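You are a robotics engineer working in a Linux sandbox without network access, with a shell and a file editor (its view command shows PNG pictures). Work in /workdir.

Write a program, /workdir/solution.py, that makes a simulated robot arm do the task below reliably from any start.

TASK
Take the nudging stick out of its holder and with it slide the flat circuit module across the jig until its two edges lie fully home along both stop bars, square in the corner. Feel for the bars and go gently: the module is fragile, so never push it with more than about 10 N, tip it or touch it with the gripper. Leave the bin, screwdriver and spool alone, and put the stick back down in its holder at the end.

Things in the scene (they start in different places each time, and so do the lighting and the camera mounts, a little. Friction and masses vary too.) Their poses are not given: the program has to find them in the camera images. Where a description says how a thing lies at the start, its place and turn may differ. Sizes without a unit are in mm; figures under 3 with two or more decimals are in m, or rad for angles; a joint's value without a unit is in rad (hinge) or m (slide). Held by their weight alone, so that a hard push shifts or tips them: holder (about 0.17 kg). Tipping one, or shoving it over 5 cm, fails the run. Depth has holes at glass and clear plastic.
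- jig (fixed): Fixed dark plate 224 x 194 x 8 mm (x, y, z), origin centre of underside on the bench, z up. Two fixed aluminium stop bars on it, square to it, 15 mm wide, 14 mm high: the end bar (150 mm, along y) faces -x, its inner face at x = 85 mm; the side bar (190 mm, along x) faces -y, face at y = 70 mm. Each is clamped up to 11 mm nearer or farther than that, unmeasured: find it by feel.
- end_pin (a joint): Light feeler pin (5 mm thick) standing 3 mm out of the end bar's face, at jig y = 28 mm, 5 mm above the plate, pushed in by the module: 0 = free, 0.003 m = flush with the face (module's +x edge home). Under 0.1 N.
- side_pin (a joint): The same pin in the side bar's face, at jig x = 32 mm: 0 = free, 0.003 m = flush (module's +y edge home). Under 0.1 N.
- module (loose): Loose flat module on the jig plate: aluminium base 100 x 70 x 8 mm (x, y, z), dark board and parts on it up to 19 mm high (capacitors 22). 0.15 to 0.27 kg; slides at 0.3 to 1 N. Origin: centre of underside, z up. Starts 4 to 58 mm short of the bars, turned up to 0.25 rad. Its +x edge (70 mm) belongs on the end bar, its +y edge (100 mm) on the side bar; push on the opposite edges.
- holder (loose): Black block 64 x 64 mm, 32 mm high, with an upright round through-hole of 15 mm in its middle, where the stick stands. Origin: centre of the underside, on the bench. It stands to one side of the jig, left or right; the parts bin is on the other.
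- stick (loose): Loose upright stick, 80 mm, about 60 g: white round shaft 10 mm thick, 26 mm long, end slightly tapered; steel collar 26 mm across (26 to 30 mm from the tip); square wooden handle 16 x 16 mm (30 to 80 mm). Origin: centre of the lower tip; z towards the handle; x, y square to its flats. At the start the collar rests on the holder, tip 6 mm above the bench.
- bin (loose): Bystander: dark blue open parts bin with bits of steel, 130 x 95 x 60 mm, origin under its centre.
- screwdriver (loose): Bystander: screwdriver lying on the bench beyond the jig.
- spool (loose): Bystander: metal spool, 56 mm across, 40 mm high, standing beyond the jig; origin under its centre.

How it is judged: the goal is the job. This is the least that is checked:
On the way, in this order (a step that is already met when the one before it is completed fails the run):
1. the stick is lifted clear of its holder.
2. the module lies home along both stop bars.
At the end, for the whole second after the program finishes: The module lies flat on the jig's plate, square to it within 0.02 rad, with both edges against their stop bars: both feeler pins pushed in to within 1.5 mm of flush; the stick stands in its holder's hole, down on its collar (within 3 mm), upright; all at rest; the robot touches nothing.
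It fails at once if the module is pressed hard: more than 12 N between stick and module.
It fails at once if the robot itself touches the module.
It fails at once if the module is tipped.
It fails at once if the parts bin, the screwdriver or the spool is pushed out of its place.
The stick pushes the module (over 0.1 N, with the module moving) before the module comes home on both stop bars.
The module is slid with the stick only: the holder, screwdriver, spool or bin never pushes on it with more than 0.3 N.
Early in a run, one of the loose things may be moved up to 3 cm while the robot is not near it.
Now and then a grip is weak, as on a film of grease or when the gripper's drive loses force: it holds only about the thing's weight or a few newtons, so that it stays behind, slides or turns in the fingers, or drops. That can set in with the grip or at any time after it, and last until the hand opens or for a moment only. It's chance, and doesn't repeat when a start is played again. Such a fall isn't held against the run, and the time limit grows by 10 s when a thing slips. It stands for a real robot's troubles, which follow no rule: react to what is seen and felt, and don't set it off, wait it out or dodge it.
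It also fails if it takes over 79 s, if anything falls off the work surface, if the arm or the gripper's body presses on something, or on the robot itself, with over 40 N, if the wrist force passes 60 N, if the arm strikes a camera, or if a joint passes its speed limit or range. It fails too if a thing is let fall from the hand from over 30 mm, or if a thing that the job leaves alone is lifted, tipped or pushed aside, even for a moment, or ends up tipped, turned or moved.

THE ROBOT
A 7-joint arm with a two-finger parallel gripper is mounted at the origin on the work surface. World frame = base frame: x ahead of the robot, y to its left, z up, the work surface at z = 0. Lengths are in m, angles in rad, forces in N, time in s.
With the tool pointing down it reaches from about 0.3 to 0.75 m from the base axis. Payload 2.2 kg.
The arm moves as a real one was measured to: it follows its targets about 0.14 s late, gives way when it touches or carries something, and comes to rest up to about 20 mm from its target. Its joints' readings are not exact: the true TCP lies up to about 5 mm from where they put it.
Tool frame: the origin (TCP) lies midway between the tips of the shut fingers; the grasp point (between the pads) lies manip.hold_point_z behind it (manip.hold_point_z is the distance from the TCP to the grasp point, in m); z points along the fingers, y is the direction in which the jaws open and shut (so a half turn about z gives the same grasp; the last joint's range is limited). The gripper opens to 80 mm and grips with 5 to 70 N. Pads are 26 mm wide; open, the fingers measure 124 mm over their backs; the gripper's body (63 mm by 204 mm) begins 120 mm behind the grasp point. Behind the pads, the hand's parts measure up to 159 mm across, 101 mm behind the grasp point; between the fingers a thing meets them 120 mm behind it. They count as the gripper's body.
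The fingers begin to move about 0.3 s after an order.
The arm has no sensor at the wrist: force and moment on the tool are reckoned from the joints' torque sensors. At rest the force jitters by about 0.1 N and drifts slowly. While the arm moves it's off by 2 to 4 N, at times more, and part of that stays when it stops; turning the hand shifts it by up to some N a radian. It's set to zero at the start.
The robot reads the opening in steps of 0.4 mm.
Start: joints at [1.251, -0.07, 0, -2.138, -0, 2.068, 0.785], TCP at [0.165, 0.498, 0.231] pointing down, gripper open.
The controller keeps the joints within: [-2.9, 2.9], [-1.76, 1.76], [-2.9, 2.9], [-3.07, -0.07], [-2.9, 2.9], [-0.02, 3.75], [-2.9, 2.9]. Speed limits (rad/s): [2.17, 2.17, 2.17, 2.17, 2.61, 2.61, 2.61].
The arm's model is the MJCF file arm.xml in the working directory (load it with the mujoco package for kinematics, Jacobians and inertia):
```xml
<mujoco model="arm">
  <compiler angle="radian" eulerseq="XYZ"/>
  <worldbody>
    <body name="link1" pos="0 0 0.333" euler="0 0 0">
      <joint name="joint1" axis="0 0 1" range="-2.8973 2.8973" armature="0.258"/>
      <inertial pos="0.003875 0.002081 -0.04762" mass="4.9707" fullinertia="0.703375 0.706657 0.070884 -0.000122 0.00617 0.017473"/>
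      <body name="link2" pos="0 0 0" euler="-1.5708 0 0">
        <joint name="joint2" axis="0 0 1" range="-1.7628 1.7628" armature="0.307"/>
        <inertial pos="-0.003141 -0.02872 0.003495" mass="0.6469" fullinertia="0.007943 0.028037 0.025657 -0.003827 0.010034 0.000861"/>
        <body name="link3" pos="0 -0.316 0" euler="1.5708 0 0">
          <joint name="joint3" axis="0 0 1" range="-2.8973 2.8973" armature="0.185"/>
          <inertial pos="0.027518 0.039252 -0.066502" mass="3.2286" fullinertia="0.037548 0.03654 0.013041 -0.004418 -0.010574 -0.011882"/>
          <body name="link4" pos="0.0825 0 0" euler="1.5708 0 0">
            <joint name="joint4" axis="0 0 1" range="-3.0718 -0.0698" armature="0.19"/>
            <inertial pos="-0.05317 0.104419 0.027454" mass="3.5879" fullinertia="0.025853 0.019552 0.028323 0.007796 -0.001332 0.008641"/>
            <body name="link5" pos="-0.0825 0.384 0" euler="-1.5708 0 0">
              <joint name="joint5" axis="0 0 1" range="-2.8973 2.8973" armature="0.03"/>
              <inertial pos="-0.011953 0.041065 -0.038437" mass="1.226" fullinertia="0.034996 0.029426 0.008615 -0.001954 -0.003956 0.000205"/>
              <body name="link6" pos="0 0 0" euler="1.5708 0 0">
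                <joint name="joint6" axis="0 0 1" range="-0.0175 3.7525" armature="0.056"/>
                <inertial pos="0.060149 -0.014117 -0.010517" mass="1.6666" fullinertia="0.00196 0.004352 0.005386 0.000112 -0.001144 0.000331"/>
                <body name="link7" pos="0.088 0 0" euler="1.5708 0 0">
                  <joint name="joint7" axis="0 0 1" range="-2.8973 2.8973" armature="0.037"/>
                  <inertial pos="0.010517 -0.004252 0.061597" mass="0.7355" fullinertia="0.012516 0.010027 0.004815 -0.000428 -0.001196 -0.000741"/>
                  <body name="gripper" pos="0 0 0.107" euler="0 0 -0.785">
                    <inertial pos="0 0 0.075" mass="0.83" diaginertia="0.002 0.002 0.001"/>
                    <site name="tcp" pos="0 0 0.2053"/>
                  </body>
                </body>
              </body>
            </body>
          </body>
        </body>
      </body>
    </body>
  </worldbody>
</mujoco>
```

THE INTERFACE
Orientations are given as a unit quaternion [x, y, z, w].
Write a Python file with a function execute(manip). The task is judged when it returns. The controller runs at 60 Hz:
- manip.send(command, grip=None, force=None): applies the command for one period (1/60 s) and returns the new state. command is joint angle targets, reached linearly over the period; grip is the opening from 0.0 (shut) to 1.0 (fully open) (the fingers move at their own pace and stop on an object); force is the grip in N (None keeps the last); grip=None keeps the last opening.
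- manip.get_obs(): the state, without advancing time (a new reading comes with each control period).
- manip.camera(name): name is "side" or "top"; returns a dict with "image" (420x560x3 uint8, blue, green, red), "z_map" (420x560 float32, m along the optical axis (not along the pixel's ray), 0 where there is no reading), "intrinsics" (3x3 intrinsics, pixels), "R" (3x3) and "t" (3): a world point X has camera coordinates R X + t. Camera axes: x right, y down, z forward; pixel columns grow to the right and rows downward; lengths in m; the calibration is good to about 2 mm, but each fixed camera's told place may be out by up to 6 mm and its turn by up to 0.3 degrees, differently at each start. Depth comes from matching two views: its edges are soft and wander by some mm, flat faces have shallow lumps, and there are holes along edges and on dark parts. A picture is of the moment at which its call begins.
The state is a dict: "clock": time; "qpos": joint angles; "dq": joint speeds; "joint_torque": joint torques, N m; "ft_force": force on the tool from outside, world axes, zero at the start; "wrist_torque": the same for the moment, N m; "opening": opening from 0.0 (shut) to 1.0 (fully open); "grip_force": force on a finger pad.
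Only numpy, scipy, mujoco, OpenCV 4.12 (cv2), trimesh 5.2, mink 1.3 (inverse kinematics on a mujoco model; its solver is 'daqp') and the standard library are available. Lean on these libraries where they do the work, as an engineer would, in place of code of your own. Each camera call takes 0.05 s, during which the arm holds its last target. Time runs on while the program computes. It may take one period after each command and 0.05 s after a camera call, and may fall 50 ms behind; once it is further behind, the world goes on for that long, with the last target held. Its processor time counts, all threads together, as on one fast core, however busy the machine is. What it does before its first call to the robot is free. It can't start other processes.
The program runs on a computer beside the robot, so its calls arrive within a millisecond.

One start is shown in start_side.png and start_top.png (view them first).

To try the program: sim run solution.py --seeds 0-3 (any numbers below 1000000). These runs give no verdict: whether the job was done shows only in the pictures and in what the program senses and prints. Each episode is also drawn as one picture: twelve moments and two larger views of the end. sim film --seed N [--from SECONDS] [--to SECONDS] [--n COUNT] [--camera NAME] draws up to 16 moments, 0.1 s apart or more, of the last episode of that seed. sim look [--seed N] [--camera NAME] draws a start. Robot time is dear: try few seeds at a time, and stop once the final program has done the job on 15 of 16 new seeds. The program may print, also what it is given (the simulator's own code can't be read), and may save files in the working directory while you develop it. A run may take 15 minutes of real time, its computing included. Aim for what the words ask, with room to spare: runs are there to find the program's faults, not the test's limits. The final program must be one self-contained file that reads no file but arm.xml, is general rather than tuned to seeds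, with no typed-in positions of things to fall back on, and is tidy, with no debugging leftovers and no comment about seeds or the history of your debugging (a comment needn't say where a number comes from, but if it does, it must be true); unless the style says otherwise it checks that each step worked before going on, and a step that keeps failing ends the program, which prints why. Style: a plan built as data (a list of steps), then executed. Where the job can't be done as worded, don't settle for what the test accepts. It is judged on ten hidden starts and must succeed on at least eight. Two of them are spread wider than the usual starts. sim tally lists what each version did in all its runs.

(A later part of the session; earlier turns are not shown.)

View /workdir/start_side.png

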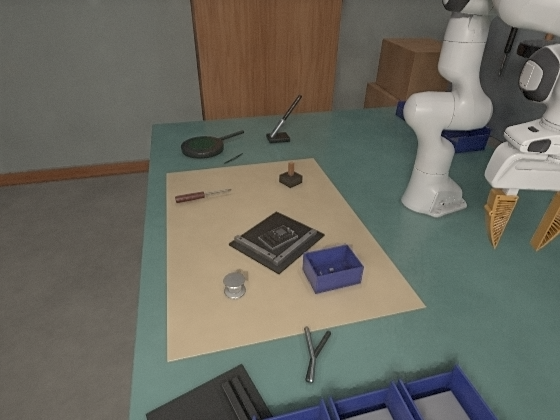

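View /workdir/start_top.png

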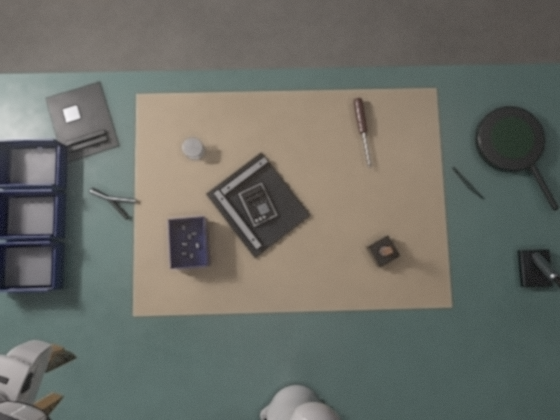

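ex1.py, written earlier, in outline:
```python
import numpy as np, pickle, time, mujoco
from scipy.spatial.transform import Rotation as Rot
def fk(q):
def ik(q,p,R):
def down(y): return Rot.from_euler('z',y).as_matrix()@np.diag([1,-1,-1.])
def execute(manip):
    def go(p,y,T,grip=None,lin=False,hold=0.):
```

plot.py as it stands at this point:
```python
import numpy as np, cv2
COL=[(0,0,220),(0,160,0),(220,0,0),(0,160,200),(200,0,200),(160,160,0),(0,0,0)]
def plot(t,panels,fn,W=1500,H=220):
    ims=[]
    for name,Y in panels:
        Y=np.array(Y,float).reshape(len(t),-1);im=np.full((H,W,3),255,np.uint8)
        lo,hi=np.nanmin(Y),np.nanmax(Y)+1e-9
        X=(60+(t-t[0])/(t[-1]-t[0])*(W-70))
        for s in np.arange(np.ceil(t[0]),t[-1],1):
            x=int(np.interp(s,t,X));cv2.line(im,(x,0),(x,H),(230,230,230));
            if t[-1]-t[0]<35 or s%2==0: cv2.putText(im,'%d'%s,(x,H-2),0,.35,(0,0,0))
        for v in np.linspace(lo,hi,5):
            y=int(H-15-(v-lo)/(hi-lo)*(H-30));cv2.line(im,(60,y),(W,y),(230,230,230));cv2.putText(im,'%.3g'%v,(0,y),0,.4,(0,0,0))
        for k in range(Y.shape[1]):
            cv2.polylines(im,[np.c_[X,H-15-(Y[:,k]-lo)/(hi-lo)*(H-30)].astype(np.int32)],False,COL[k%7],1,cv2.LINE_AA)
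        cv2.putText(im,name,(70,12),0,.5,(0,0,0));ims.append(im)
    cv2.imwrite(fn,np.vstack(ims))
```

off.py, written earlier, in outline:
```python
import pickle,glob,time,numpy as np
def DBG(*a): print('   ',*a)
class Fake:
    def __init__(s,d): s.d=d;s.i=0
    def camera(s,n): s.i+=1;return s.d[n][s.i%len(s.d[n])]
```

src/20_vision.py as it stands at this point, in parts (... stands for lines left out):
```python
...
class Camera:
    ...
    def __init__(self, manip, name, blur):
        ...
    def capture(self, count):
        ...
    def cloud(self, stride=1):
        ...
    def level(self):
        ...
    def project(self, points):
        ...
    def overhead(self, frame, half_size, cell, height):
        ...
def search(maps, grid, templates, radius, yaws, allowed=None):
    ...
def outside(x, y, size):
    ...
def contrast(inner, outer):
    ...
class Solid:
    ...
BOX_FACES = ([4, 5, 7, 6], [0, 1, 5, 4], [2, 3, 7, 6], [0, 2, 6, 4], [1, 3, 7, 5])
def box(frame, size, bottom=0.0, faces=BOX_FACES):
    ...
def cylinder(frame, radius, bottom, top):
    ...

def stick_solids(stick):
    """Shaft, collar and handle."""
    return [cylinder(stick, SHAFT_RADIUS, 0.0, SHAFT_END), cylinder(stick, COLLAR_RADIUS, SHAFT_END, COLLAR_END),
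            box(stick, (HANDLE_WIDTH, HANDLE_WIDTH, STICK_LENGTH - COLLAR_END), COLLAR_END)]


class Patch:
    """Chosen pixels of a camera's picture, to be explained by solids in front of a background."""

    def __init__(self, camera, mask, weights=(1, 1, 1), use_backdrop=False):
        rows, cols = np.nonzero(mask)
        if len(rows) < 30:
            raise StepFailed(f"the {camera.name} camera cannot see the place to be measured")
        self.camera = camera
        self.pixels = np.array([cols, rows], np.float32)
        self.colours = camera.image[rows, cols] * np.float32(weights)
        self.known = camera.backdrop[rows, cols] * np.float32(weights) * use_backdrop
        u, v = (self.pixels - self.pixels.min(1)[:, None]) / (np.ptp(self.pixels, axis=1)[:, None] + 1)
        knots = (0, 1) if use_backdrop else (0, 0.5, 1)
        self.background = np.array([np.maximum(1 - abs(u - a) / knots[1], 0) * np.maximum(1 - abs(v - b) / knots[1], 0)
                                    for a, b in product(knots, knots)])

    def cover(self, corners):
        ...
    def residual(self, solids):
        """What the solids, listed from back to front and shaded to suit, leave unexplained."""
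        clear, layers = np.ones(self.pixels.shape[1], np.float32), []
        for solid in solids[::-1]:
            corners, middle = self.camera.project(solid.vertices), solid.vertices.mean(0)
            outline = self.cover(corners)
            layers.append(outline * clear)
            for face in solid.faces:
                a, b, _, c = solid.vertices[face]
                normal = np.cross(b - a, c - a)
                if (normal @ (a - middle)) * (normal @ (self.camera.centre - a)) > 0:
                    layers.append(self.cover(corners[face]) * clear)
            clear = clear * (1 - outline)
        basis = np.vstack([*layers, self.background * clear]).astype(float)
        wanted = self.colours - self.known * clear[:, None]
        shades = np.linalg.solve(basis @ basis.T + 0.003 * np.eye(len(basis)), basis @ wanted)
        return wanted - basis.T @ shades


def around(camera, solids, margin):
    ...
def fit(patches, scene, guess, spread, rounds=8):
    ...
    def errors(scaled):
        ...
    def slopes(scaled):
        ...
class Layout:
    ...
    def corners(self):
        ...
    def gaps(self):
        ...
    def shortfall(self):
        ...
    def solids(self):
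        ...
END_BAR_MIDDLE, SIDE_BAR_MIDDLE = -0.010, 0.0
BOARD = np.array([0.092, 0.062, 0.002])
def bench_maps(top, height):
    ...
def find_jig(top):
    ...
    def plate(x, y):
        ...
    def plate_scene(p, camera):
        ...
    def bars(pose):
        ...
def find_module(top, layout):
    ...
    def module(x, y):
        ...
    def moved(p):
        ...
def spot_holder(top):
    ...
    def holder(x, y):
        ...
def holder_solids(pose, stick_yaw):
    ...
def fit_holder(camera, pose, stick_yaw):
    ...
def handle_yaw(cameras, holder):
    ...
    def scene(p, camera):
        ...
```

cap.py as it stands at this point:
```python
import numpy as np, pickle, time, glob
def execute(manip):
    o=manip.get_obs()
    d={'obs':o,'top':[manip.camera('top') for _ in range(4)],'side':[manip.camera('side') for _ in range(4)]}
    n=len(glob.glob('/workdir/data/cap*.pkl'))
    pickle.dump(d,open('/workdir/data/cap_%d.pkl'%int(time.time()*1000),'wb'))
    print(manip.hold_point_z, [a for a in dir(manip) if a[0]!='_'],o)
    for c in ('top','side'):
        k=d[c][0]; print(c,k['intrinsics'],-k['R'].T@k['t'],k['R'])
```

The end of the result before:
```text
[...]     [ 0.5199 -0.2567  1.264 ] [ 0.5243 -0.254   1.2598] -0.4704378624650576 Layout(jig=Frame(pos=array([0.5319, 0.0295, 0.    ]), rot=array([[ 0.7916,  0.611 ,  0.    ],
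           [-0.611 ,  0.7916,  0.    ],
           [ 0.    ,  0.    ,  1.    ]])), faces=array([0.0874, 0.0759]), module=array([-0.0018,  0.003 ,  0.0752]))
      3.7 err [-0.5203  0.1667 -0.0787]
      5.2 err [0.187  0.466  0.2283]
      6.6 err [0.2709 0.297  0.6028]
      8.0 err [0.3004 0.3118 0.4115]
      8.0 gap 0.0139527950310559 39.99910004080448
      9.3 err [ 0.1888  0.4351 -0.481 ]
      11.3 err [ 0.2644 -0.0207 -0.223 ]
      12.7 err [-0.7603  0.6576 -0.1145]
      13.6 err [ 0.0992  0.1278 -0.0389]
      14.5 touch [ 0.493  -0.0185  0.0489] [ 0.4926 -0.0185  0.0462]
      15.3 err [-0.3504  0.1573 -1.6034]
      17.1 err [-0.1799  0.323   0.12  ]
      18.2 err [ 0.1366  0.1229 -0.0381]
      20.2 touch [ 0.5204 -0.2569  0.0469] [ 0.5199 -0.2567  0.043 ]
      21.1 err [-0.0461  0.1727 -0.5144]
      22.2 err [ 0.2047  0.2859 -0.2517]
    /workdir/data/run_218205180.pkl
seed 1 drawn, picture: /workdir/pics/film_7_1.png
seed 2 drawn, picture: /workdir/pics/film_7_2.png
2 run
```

```bash
cd /workdir; cat > lg.py <<'E'
import pickle,numpy as np,sys,cv2
from ex1 import fk
from plot import plot
log,pics=pickle.load(open(sys.argv[1],'rb'))
A={k:np.array([l[k] for l in log]) for k in log[0]}
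if len(sys.argv)>3:
    s=(A['clock']>float(sys.argv[3]))&(A['clock']<float(sys.argv[4]));A={k:v[s] for k,v in A.items()}
t=A['clock'];P=np.array([fk(q)[0] for q in A['qpos']]);e=(P-np.vstack([A['ref'][:2],A['ref'][:-2]]))*1e3
plot(t,[('p-p0',P-P[0]),('z',np.minimum(P[:,2],.12)),('err',np.clip(e,-8,8)),('F',A['ft_force']),('gap',np.minimum(A['opening']*80,22)),('gf',A['grip_force'])],sys.argv[2],H=190)
E
python lg.py data/run_218210997.pkl data/p.png;python lg.py data/run_218205180.pkl data/q.png
```

View /workdir/data/p.png

View /workdir/data/q.png

View /workdir/pics/film_7_1.png

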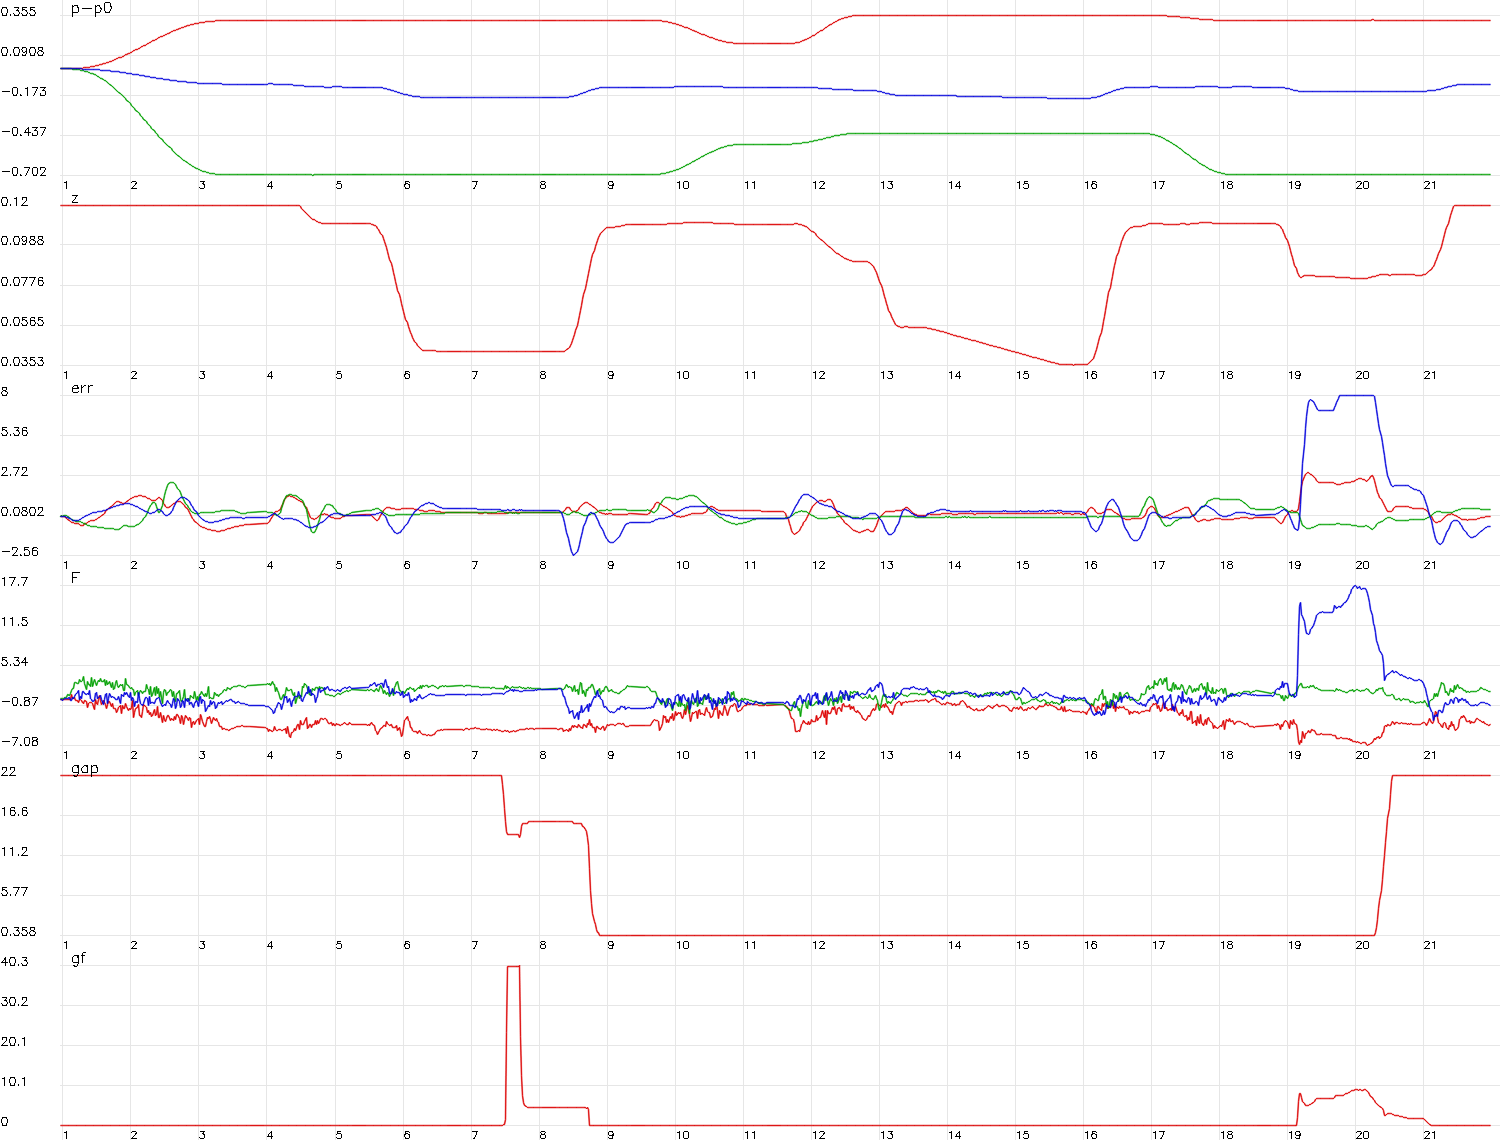

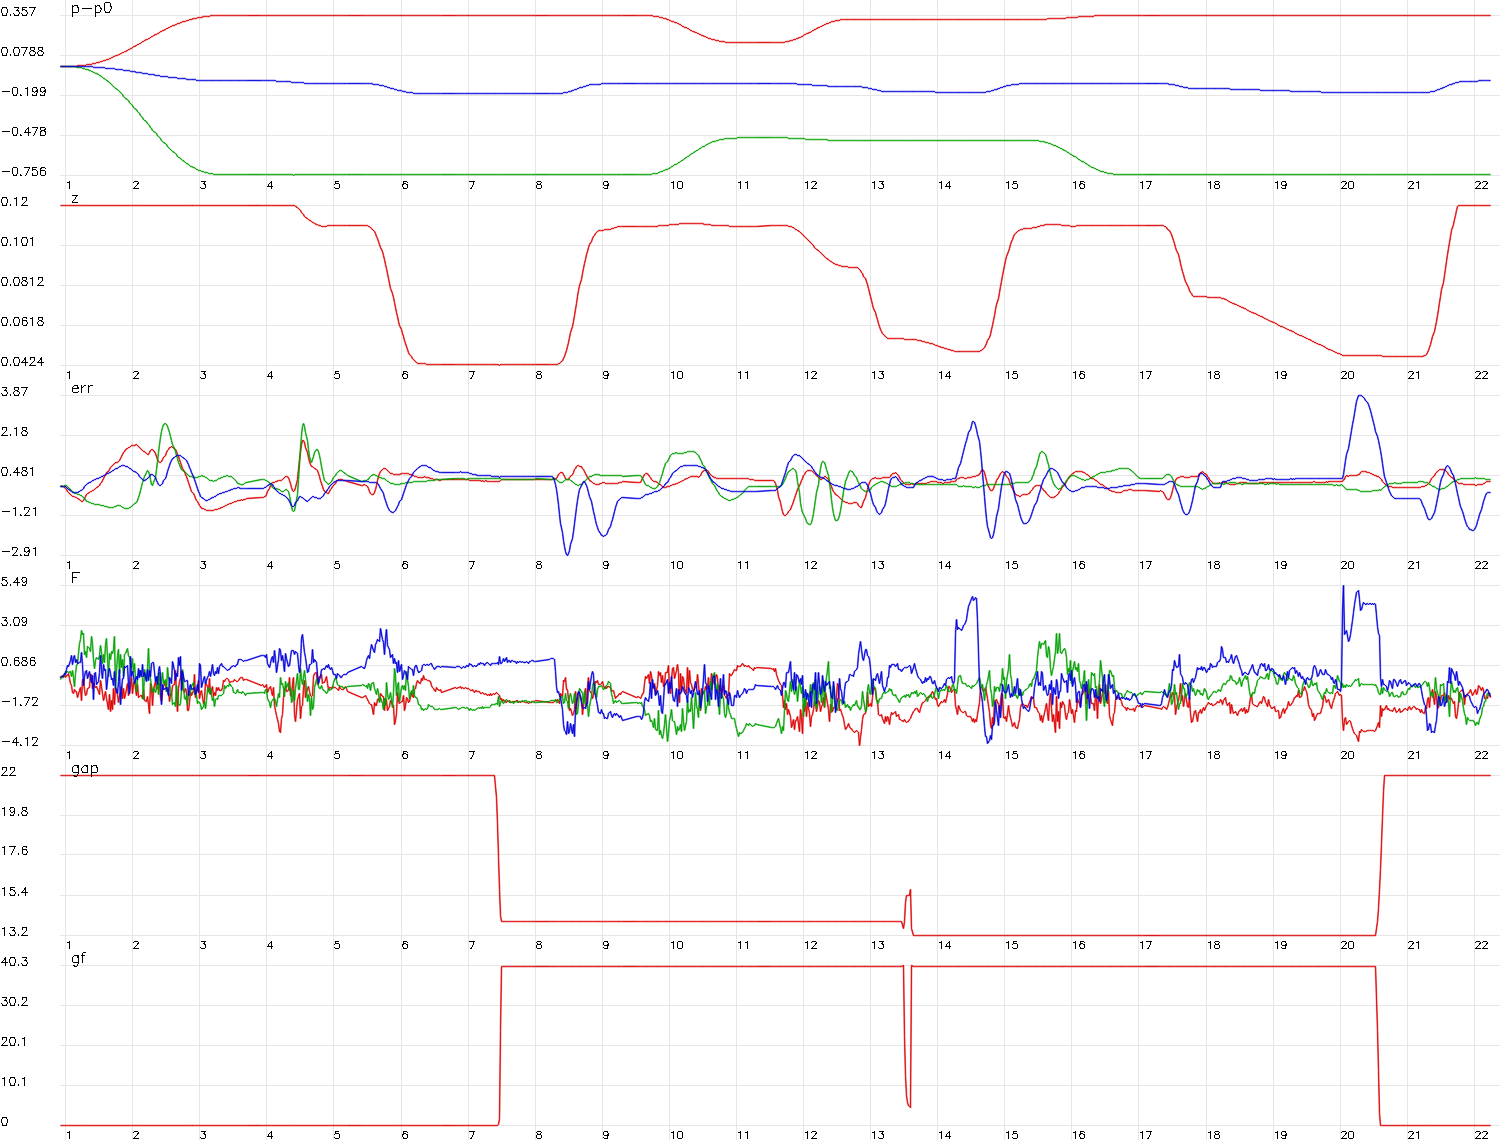

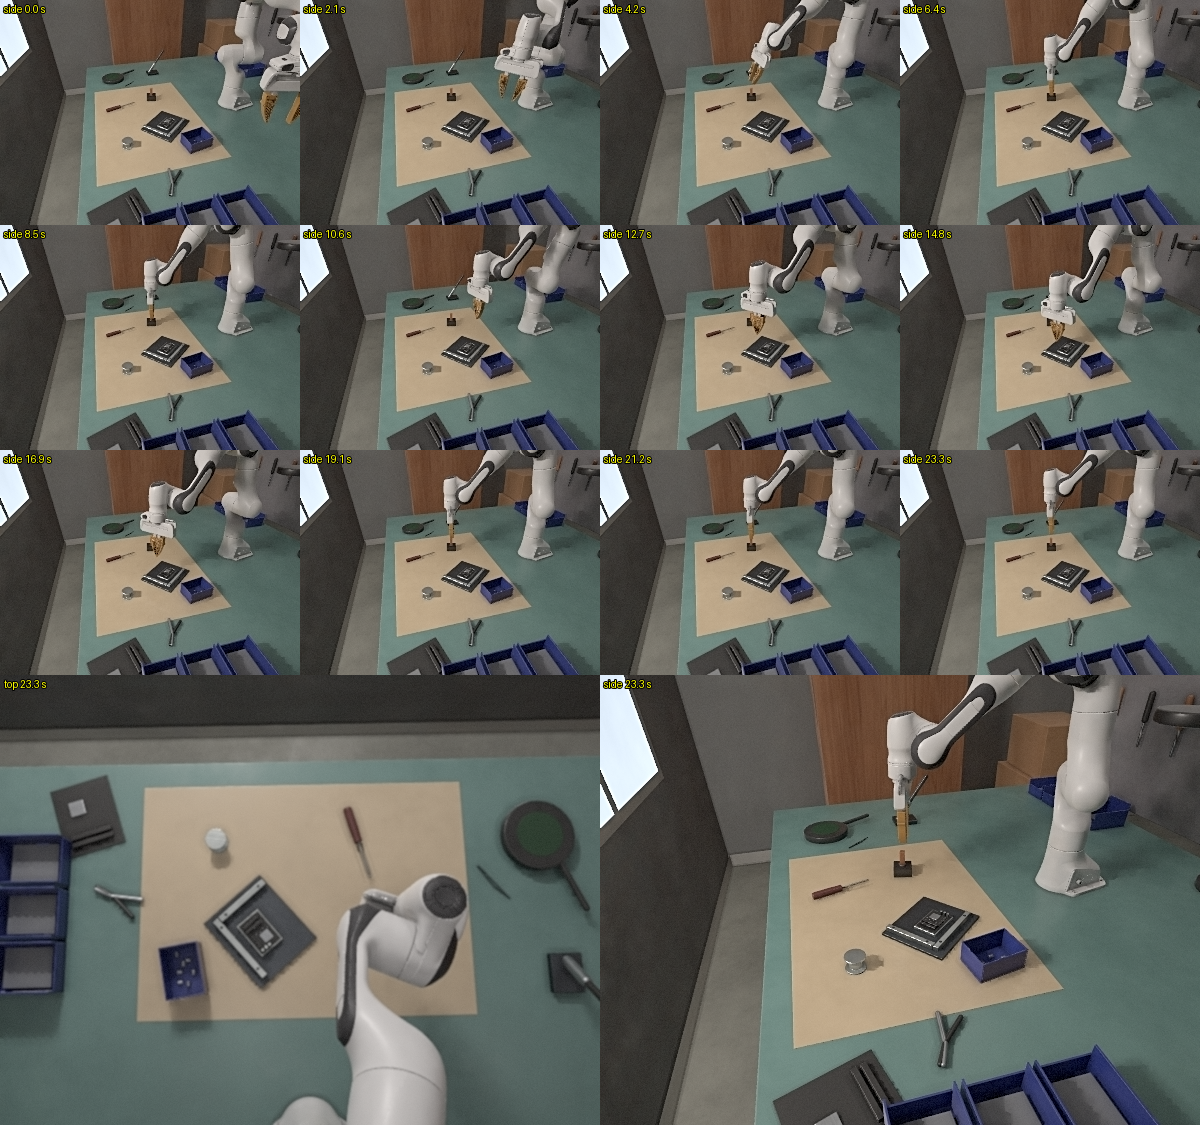

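```bash
cd /workdir; cat > rp.py <<'E'
from off import *
from ex1 import fk
def groups(f):
    log,pics=pickle.load(open(f,'rb'));G={}
    for n,i,o,c in pics: G.setdefault(i,{'obs':o}).setdefault(n,[]).append(c)
    return log,list(G.values())
def use(cams,g):
    for c in cams:
        if c.name in g: c.manip=Fake(g);c.capture(len(g[c.name]))
def start(G):
    m=Fake(G[0]);top,side=Camera(m,'top',1.1),Camera(m,'side',.5)
    h=fit_holder(top,spot_holder(top),0.);hs=fit_holder(side,h,0.);side.centre[:2]+=h[:2]-hs[:2];return top,side,h
E
cat > a6.py <<'E'
from rp import *
rows=[];pts=[]
for f in ('data/run_218210997.pkl','data/run_218205180.pkl'):
    log,G=groups(f);top,side,h=start(G);r1=[];r2=[]
    for g in [G[i] for i in (1,2,4,5,6)]:
        use((top,side),g);p,R,_=fk(g['obs']['qpos']);T=Frame(p,R)
        s=[box(T,(.026,g['obs']['opening']*.08,.001))]
        r1.append(draw(top,s,35,300));r2.append(draw(side,s,28,300))
    rows+=[np.hstack(r1),np.hstack(r2)]
cv2.imwrite('data/p.png',np.vstack(rows))
log,pics=pickle.load(open('data/ex1.pkl','rb'))
side=Camera(Fake(pics[0]),'side',.5);ims=[]
for g in pics[:3]:
    use([side],g);p,R,_=fk(g['obs']['qpos']);P=Frame(p,R).inverse()(side.cloud()[0]);P=P[(abs(P[:,0])<.05)&(abs(P[:,1])<.11)&(P[:,2]>-.15)&(P[:,2]<.02)]
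    im=np.full((680,880+400,3),255,np.uint8)
    for k in range(0,1280,40):cv2.line(im,(k,0),(k,680),(220,220,220));cv2.line(im,(0,k),(1280,k),(220,220,220))
    cv2.line(im,(440,0),(440,680),0);cv2.line(im,(1080,0),(1080,680),0);cv2.line(im,(0,600),(1280,600),0)
    for x,y,z in P*4000:cv2.circle(im,(int(440+y),int(600+z)),2,(255,0,0),-1);cv2.circle(im,(int(1080+x),int(600+z)),2,(0,0,255),-1)
    ims.append(im)
cv2.imwrite('data/q.png',np.vstack(ims[:2]))
E
python a6.py
```

View /workdir/data/p.png

View /workdir/data/q.png

```text
    holder 1.3433355
    holder 1.3100631
```

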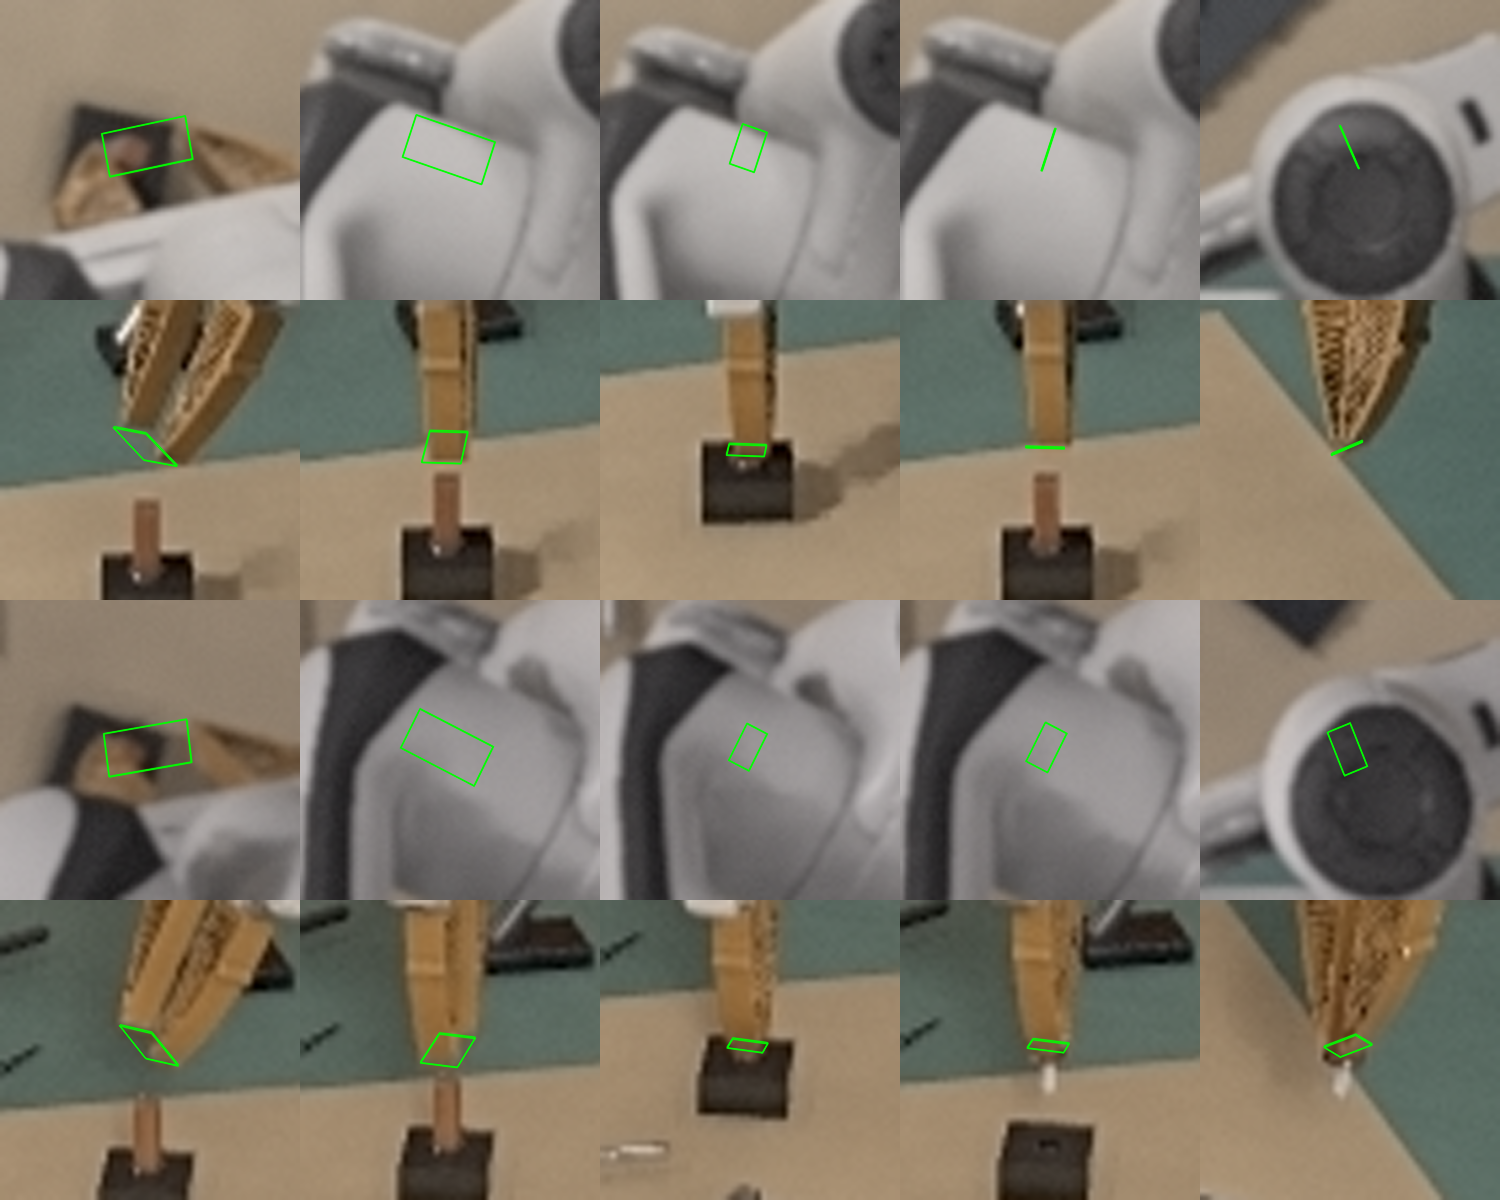

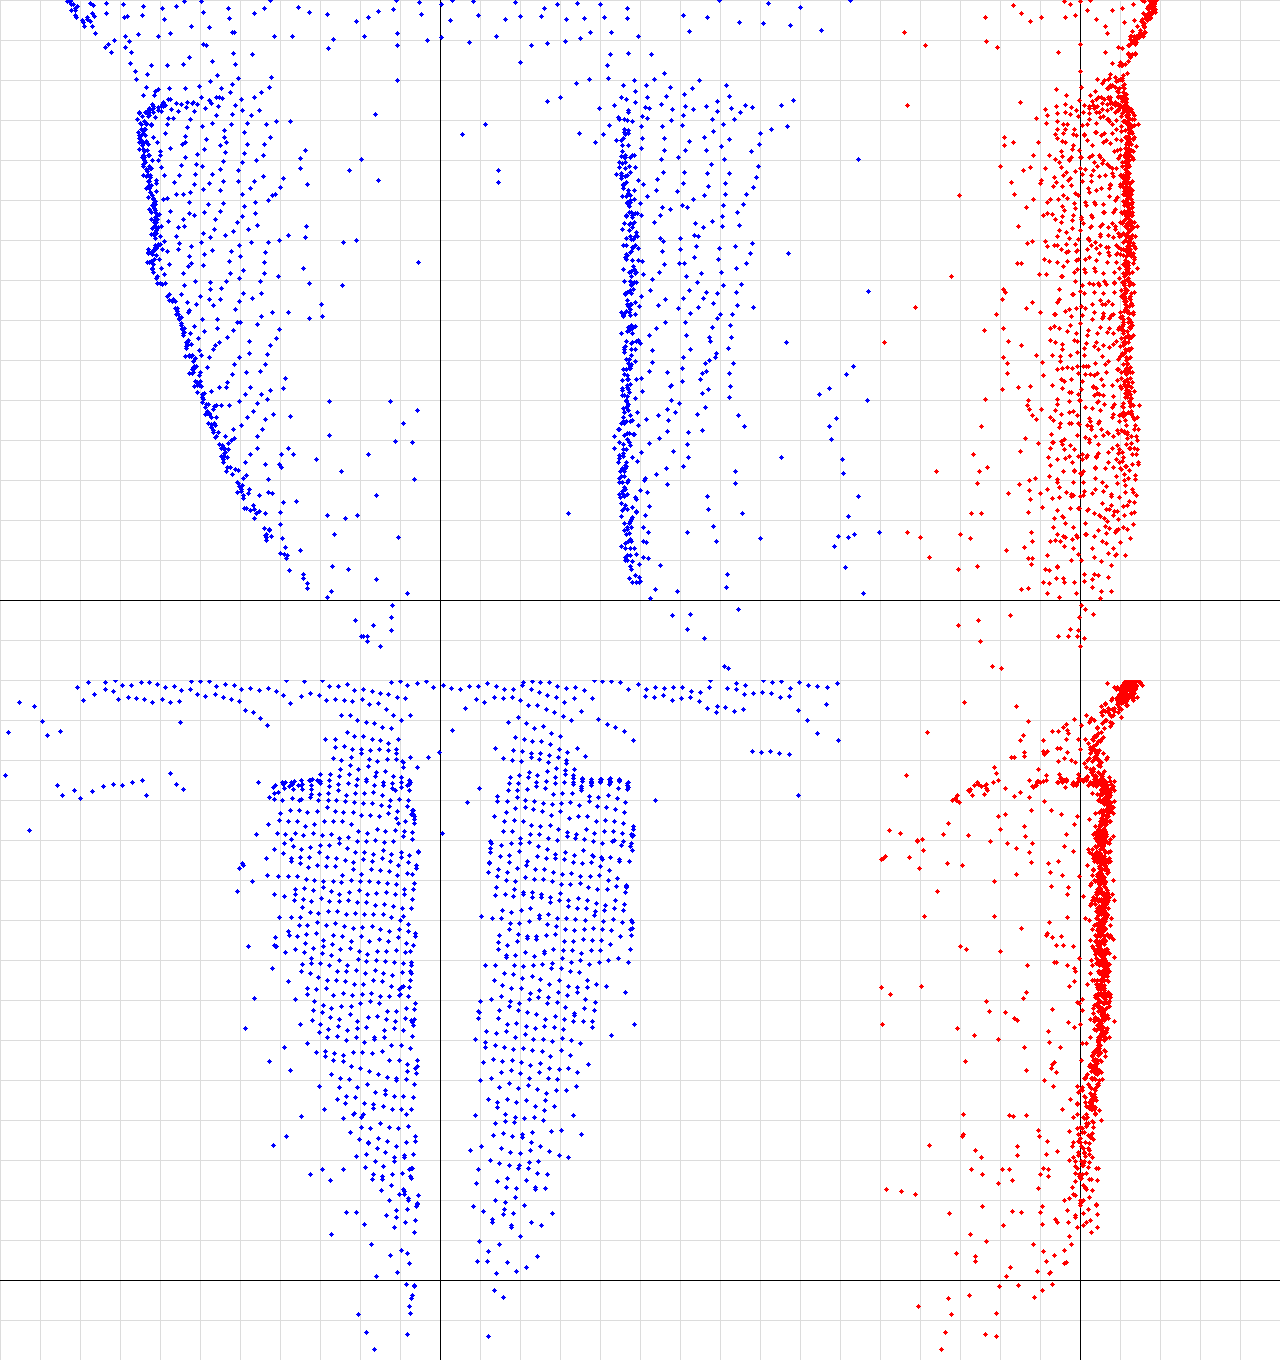

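```bash
cd /workdir; python - <<'E'
s=open('src/20_vision.py').read()
s=s.replace("""            layers.append(outline * clear)
""","""            layers.append(outline * clear)
            ridge.append(0.01)
""").replace("""                    layers.append(self.cover(corners[face]) * clear)
""","""                    layers.append(self.cover(corners[face]) * clear)
                    ridge.append(RIDGE)
""").replace("clear, layers = np.ones(self.pixels.shape[1], np.float32), []","clear, layers, ridge = np.ones(self.pixels.shape[1], np.float32), [], []")
s=s.replace("0.003 * np.eye(len(basis))","np.diag(ridge + [0.01] * len(self.background))").replace("(0, 1) if use_backdrop else (0, 0.5, 1)","np.linspace(0, 1, 2 if use_backdrop else KN)")
s=s.replace("class Patch:","RIDGE=0.5;KN=4\nclass Patch:")
open('src/20_vision.py','w').write(s)
E
cat > a7.py <<'E'
import rp,off
from rp import *
off.DBG=lambda *a:0
caps=[pickle.load(open(f,'rb')) for f in sorted(glob.glob('data/cap*.pkl'))]
for R,K in ((.003,3),(.5,3),(.5,4),(2,4),(2,5)):
  off.RIDGE,off.KN=R,K;print(R,K)
  for d in caps:
    m=Fake(d);top,side=Camera(m,'top',1.1),Camera(m,'side',.5);h0=spot_holder(top);out=[]
    for c in (top,side):
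        h=fit_holder(c,h0,h0[2]);pt=Patch(c,around(c,holder_solids(h,h[2]),4))
        def sc(p,c):
            c.blur=p[4];return [box(Frame.flat(*p[:3]),HOLDER+[p[3],p[3],0])]+holder_solids(np.r_[p[:2]+p[5:7],0],p[7])[1:]
        p,e=fit([pt],sc,np.r_[h,0,c.blur,0,0,h[2]],[.003,.003,.05,.003,.3,.003,.003,.3],20)
        out.append('d %s size %.1f blur %.2f stick %s yaw %.2f e %.1f'%((p[:2]-h[:2]).round(4)*1e3,p[3]*1e3,p[4],p[5:7].round(4)*1e3,p[7]-h[2],e))
    print('  ',*out)
E
OMP_NUM_THREADS=1 python a7.py
cat > a8.py <<'E'
from rp import *
def fingers(T,gap,cam,sh):
    out=[]
    for sg in (1,-1):
        v=[(x*w,sg*(gap/2+y*t),-s) for s,w,t in ((0,sh[0],sh[1]),(.04,sh[2],sh[3]),(.085,sh[4],sh[5])) for y in (0,1) for x in (-1,1)]
        out.append(Solid(T(v),([0,1,9,8],[0,2,10,8],[1,3,11,9])))
    return sorted(out,key=lambda s:-np.linalg.norm(s.vertices.mean(0)-cam.centre))
sh0=np.array([.011,.002,.013,.02,.013,.034]);rows=[]
for f in ('data/run_218210997.pkl','data/run_218205180.pkl'):
    log,G=groups(f);top,side,h=start(G);r=[]
    for g,cams in ((G[1],(top,side)),(G[1],(side,)),(G[2],(side,)),(G[6],(side,))):
        use((top,side),g);p,R,_=fk(g['obs']['qpos']);gap=g['obs']['opening']*.08
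        pts=[Patch(c,around(c,[box(Frame(p,R),(.026,gap+.03,.04),-.04)],3),(1,.5,.5),True) for c in cams]
        x,e=fit(pts,lambda x,c:fingers(Frame(p+x[:3],R),gap,c,sh0),np.zeros(3),[.004]*3,20)
        y,e2=fit(pts,lambda x,c:fingers(Frame(p+x[:3],R),gap,c,x[3:]),np.r_[x,sh0],[.004]*3+[.002]*6,20)
        print(x*1e3,e,y*1e3,e2)
        r+=[draw(c,fingers(Frame(p+y[:3],R),gap,c,y[3:]),30,300) for c in cams]
    rows.append(np.hstack(r))
cv2.imwrite('data/p.png',np.vstack(rows))
E
OMP_NUM_THREADS=1 python a8.py
```

View /workdir/data/p.png

```text
0.003 3
   d [-0. -0.] size -1.8 blur 1.02 stick [0.1 1.8] yaw -0.28 e 6.9 d [-0.2 -0.3] size -0.6 blur 0.26 stick [-0.2 -0.1] yaw -0.21 e 9.2
   d [-0.2 -0.8] size 0.4 blur 1.08 stick [0.3 3. ] yaw 0.03 e 6.0 d [ 0.2 -0.1] size -0.7 blur 0.31 stick [-0.7 -0.6] yaw 0.05 e 10.6
   d [ 0.2 -0.8] size -2.0 blur 0.94 stick [0.4 1. ] yaw -0.19 e 4.0 d [-0.1 -0.3] size -0.8 blur 0.30 stick [1.1 1.6] yaw -0.09 e 8.7
   d [-0.2 -0.5] size -1.8 blur 1.00 stick [1.5 0.3] yaw -0.12 e 4.9 d [0.1 0.6] size -0.3 blur 0.30 stick [ 0.1 -0.4] yaw 0.06 e 11.4
0.5 3
   d [-0.  0.] size -1.9 blur 1.03 stick [0.1 1.7] yaw -0.28 e 6.9 d [-0.3 -0.3] size -0.7 blur 0.26 stick [-0.3 -0.1] yaw -0.28 e 9.2
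   d [-0.1 -0.6] size -0.1 blur 1.01 stick [0.1 2.9] yaw 0.04 e 6.1 d [ 0.2 -0.1] size -0.7 blur 0.30 stick [-0.7 -0.6] yaw 0.05 e 10.6
   d [ 0.2 -0.8] size -1.9 blur 0.94 stick [0.4 1. ] yaw -0.19 e 4.0 d [-0.1 -0.3] size -0.7 blur 0.30 stick [1.  1.7] yaw -0.08 e 8.7
   d [-0.1 -0.5] size -1.8 blur 1.00 stick [1.5 0.4] yaw -0.12 e 4.9 d [0.2 0.5] size -0.3 blur 0.31 stick [0.7 0.3] yaw 0.12 e 11.5
0.5 4
   d [-0. -0.] size -2.0 blur 1.01 stick [-0.   1.4] yaw -0.26 e 6.5 d [-0.3 -0.4] size -0.8 blur 0.25 stick [-0.2 -0.2] yaw -0.28 e 8.6
   d [-0.1 -0.6] size -0.6 blur 0.98 stick [-0.   2.4] yaw 0.03 e 5.6 d [-0.1 -0.1] size -1.3 blur 0.27 stick [-0.3 -0.5] yaw 0.05 e 9.3
   d [ 0.2 -0.9] size -2.4 blur 0.86 stick [0.5 0.8] yaw -0.19 e 3.6 d [-0.2 -0.6] size -0.9 blur 0.26 stick [0.9 1.8] yaw -0.06 e 8.2
   d [ 0.  -0.6] size -2.1 blur 1.01 stick [1.2 0.7] yaw -0.11 e 4.3 d [0.3 0.2] size -0.9 blur 0.30 stick [0.3 0.3] yaw 0.10 e 9.5
2 4
   d [-0. -0.] size -2.0 blur 1.00 stick [0.1 1.4] yaw -0.25 e 6.5 d [-0.3 -0.4] size -0.8 blur 0.25 stick [-0.2 -0.2] yaw -0.29 e 8.6
   d [ 0.3 -0.1] size -2.1 blur 0.97 stick [-0.8  1.8] yaw 0.05 e 5.7 d [-0.1 -0.1] size -1.3 blur 0.27 stick [-0.3 -0.5] yaw 0.05 e 9.3
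   d [ 0.2 -0.8] size -2.4 blur 0.85 stick [0.5 0.8] yaw -0.19 e 3.6 d [-0.2 -0.6] size -1.0 blur 0.26 stick [0.9 1.8] yaw -0.08 e 8.3
   d [ 0.1 -0.8] size -2.4 blur 0.99 stick [1.1 0.9] yaw -0.13 e 4.4 d [0.4 0.3] size -1.0 blur 0.30 stick [0.2 0.3] yaw 0.10 e 9.6
2 5
   d [ 0.  -0.2] size -1.8 blur 1.04 stick [0.1 1.4] yaw -0.25 e 6.3 d [-0.2 -0.3] size -0.8 blur 0.26 stick [-0.2 -0.1] yaw -0.29 e 8.5
   d [ 0.4 -0.2] size -2.2 blur 0.97 stick [-0.9  1.9] yaw 0.04 e 5.1 d [-0.1 -0. ] size -1.4 blur 0.27 stick [-0.3 -0.6] yaw 0.06 e 9.1
   d [ 0.  -0.9] size -2.1 blur 0.91 stick [0.3 1.2] yaw -0.19 e 3.6 d [-0.2 -0.5] size -1.0 blur 0.25 stick [1.  1.8] yaw -0.07 e 7.9
   d [ 0.5 -0.9] size -3.3 blur 0.99 stick [0.4 1.1] yaw -0.13 e 4.1 d [0.4 0.4] size -0.9 blur 0.31 stick [0.3 0.6] yaw 0.10 e 9.4
    holder 1.3433355
[-3.3677  2.548  -0.8724] 8.681989907014243 [-5.5315  1.2802  0.8965 12.0464  4.7911 11.7112 26.9363 11.3794 40.4984] 7.94568473417123
[-2.7538  8.2019  1.9284] 10.058500769866454 [-4.1405  5.8818  2.1557 10.8612  1.566  10.9469 27.9438 11.4636 43.5387] 9.191589304638008
[-5.4659 -1.3677 -0.2845] 6.291376298010988 [-6.2035 -3.1629 -0.5204 11.7574  3.3923 11.5539 19.8413 11.5023 33.4597] 5.829670431465243
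[-3.4467  2.0317 -2.9616] 12.050091035614631 [-4.7934 -1.7426 -4.3641 10.5335  1.0966 12.4039 21.0096 11.0484 40.8191] 11.177280607291216
    holder 1.3100631
[ 0.3868 -0.6147  0.9985] 8.037001026498324 [-0.6768 -1.7758  1.7202 12.6411  4.3443 13.6095 26.0509  9.3547 42.5136] 7.706220285451799
[0.4816 0.0897 1.    ] 6.380741347925864 [ 0.4336  0.6015  1.5164 13.2545  1.5644 12.7534 21.307  12.1914 34.2684] 6.234983370944145
[-0.5622  0.0452  1.8605] 4.796169831893246 [-0.4293  0.0003  2.7262 11.322   1.5244 13.9553 19.9488 12.734  33.7472] 4.710596918478239
[-0.1651  0.7261 -8.6583] 9.598169009348453 [ 0.4023  0.9213 -9.8203 10.1746 -0.002  14.1383 18.4453 11.8291 32.781 ] 9.178660975210748
```

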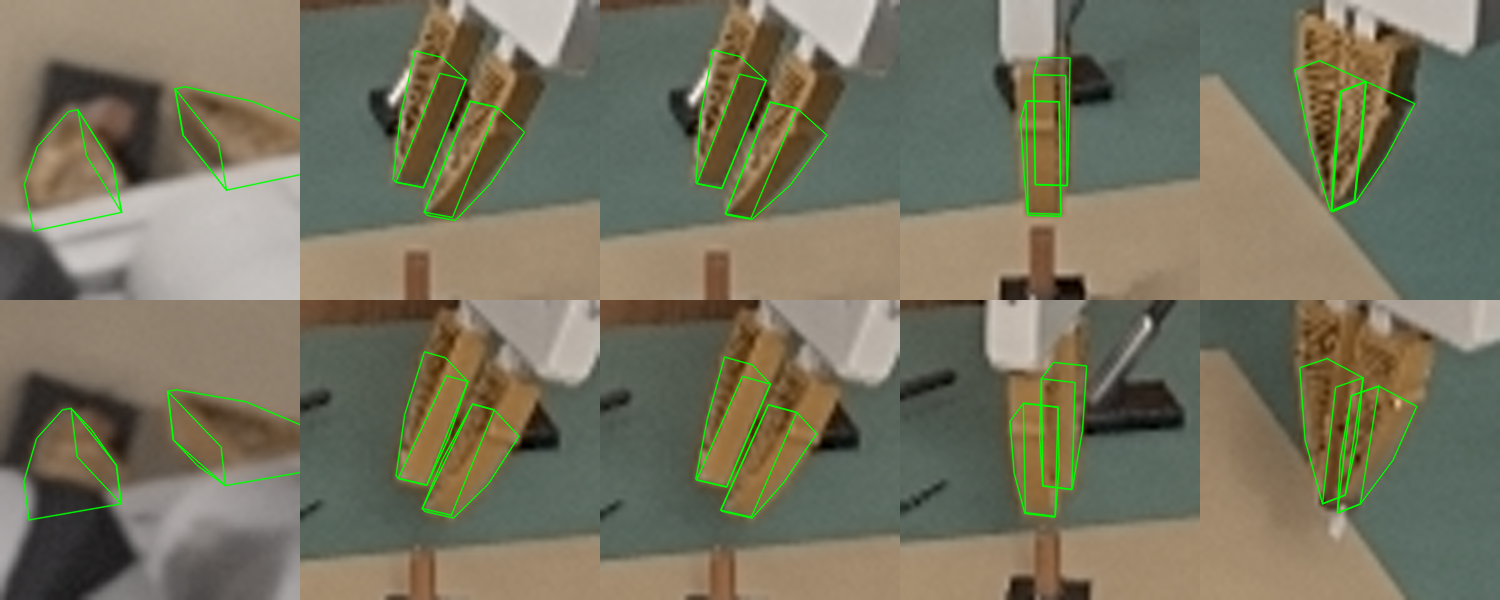

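```bash
cd /workdir; sed -i 's/^for R,K in .*/for R,K,gam in ((1,4,1),(1,4,1.5),(1,4,2.2)):/; s/h0=spot_holder(top);out=\[\]/h0=spot_holder(top);out=[];top.image=170*(top.image\/170)**gam;side.image=170*(side.image\/170)**gam/' a7.py; OMP_NUM_THREADS=1 python a7.py
cat > a9.py <<'E'
from rp import *
import off
off.DBG=lambda *a:0
for f in sorted(glob.glob('data/cap*.pkl')):
    m=Fake(pickle.load(open(f,'rb')));top=Camera(m,'top',1.);h=fit_holder(top,spot_holder(top),0.)
    P,_=top.cloud();Q=Frame.flat(*h).inverse()(P)
    a=Q[(Q[:,2]>.075)&(np.hypot(Q[:,0],Q[:,1])<.03)];b=Q[(Q[:,2]>.026)&(Q[:,2]<.04)&(np.hypot(Q[:,0],Q[:,1])<.06)]
    R=Frame.flat(*h).rot;print('handle top',R@a.mean(0)*1e3,'block',R@(np.percentile(b,4,axis=0)+np.percentile(b,96,axis=0))/2*1e3)
    L=find_module(top,find_jig(top));sol=L.solids()
    mask = around(top, sol, 3) & ~around(top, sol[3:], -1) & around(top, [box(L.jig, PLATE)], -2)
    def sc(p,c):
        off.BOARD[:2]=p[3:5];off.BOARD[2]=p[7];off.END_BAR_MIDDLE,off.SIDE_BAR_MIDDLE=p[5:7];return replace(L,module=p[:3],faces=p[8:10]).solids()
    g=np.r_[L.module,.092,.062,-.01,0,.002,L.faces];p,e=fit([Patch(top,mask)],sc,g,[.003,.003,.05]+[.003]*7,15);print(p,(p-g)*1e3,e);sc(g,top)
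E
OMP_NUM_THREADS=1 python a9.py
```

```text
1 4
   d [-0. -0.] size -2.0 blur 1.01 stick [0.  1.4] yaw -0.26 e 6.5 d [-0.3 -0.4] size -0.8 blur 0.25 stick [-0.2 -0.2] yaw -0.28 e 8.6
   d [ 0.3 -0.2] size -1.7 blur 0.96 stick [-0.6  2. ] yaw 0.03 e 5.6 d [-0.1 -0.1] size -1.3 blur 0.27 stick [-0.3 -0.5] yaw 0.05 e 9.3
   d [ 0.2 -0.8] size -2.4 blur 0.86 stick [0.5 0.8] yaw -0.19 e 3.6 d [-0.2 -0.6] size -0.9 blur 0.26 stick [0.9 1.8] yaw -0.07 e 8.3
   d [ 0.1 -0.7] size -2.3 blur 1.00 stick [1.1 0.8] yaw -0.12 e 4.4 d [0.3 0.3] size -1.0 blur 0.30 stick [0.3 0.4] yaw 0.10 e 9.6
1 4
   d [ 0. -0.] size -1.4 blur 0.99 stick [0.  1.2] yaw -0.25 e 6.2 d [-0.2 -0.3] size -0.6 blur 0.27 stick [-0.1 -0.1] yaw -0.28 e 8.7
   d [ 0.3 -0.2] size -1.2 blur 0.96 stick [-0.8  1.6] yaw 0.07 e 5.9 d [-0.1 -0.1] size -1.1 blur 0.28 stick [-0.2 -0.4] yaw 0.07 e 9.6
   d [ 0.1 -0.6] size -1.6 blur 0.87 stick [0.4 0.7] yaw -0.18 e 3.4 d [-0.2 -0.5] size -0.7 blur 0.27 stick [0.7 1.1] yaw -0.08 e 8.7
   d [-0.1 -0.5] size -1.2 blur 0.99 stick [1.1 0.7] yaw -0.14 e 4.2 d [0.3 0.2] size -0.6 blur 0.31 stick [0.1 0.5] yaw 0.08 e 9.6
1 4
   d [ 0.  -0.1] size -0.7 blur 0.96 stick [-0.  1.] yaw -0.25 e 5.4 d [-0.1 -0.3] size -0.3 blur 0.27 stick [-0.1  0. ] yaw -0.27 e 8.8
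   d [ 0.1 -0.3] size -0.4 blur 0.95 stick [-0.8  1.4] yaw 0.07 e 5.9 d [-0.1 -0.1] size -0.7 blur 0.28 stick [-0.2 -0.4] yaw 0.08 e 10.2
   d [ 0.1 -0.5] size -0.8 blur 0.89 stick [-0.1  0.8] yaw -0.18 e 3.1 d [-0.2 -0.4] size -0.4 blur 0.28 stick [0.6 0.3] yaw -0.07 e 9.1
   d [-0.4 -0.4] size -0.0 blur 0.96 stick [1.1 0.7] yaw -0.15 e 3.7 d [0.2 0.3] size -0.2 blur 0.30 stick [0.1 0.5] yaw 0.06 e 10.0
handle top [ 1.2074 -0.0761 80.7746] block [ 0.1299  0.4057 31.7983]
[-0.0014  0.0029  0.2267  0.0955  0.0636 -0.0133  0.0002  0.0079  0.0766  0.0662] [-0.2257 -0.2913 -1.2705  3.5369  1.6404 -3.3352  0.2337  5.8949  0.0617 -0.0617] 13.925439669725996
handle top [ 2.1056  1.5638 81.7348] block [ 0.0327  0.8444 31.5799]
[ 0.0088 -0.0066 -0.1618  0.0922  0.0641 -0.0133 -0.0003  0.0214  0.0934  0.0819] [-0.6285 -0.086   1.2788  0.1624  2.0622 -3.3394 -0.3037 19.4175  2.4449 -0.2123] 8.02611056777245
handle top [-0.2492  1.8037 81.6632] block [-0.3575  1.9424 31.9296]
[-0.002   0.0028  0.0717  0.0993  0.0681 -0.0164 -0.0008 -0.0007  0.0874  0.0755] [-0.2211  0.0453 -2.74    7.3269  6.1187 -6.4109 -0.8088 -2.7276 -0.0251 -0.1178] 6.980405028895624
handle top [ 0.3848  1.3509 82.3457] block [ 0.9178  0.6841 31.515 ]
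[-0.0009  0.0031 -0.025   0.0885  0.0645 -0.0194  0.0021 -0.0597  0.084   0.059 ] [  0.5207   0.3631   4.3817  -3.4549   2.5353  -9.3626   2.1223 -61.6723   0.0957   0.1084] 9.699235203649772
```

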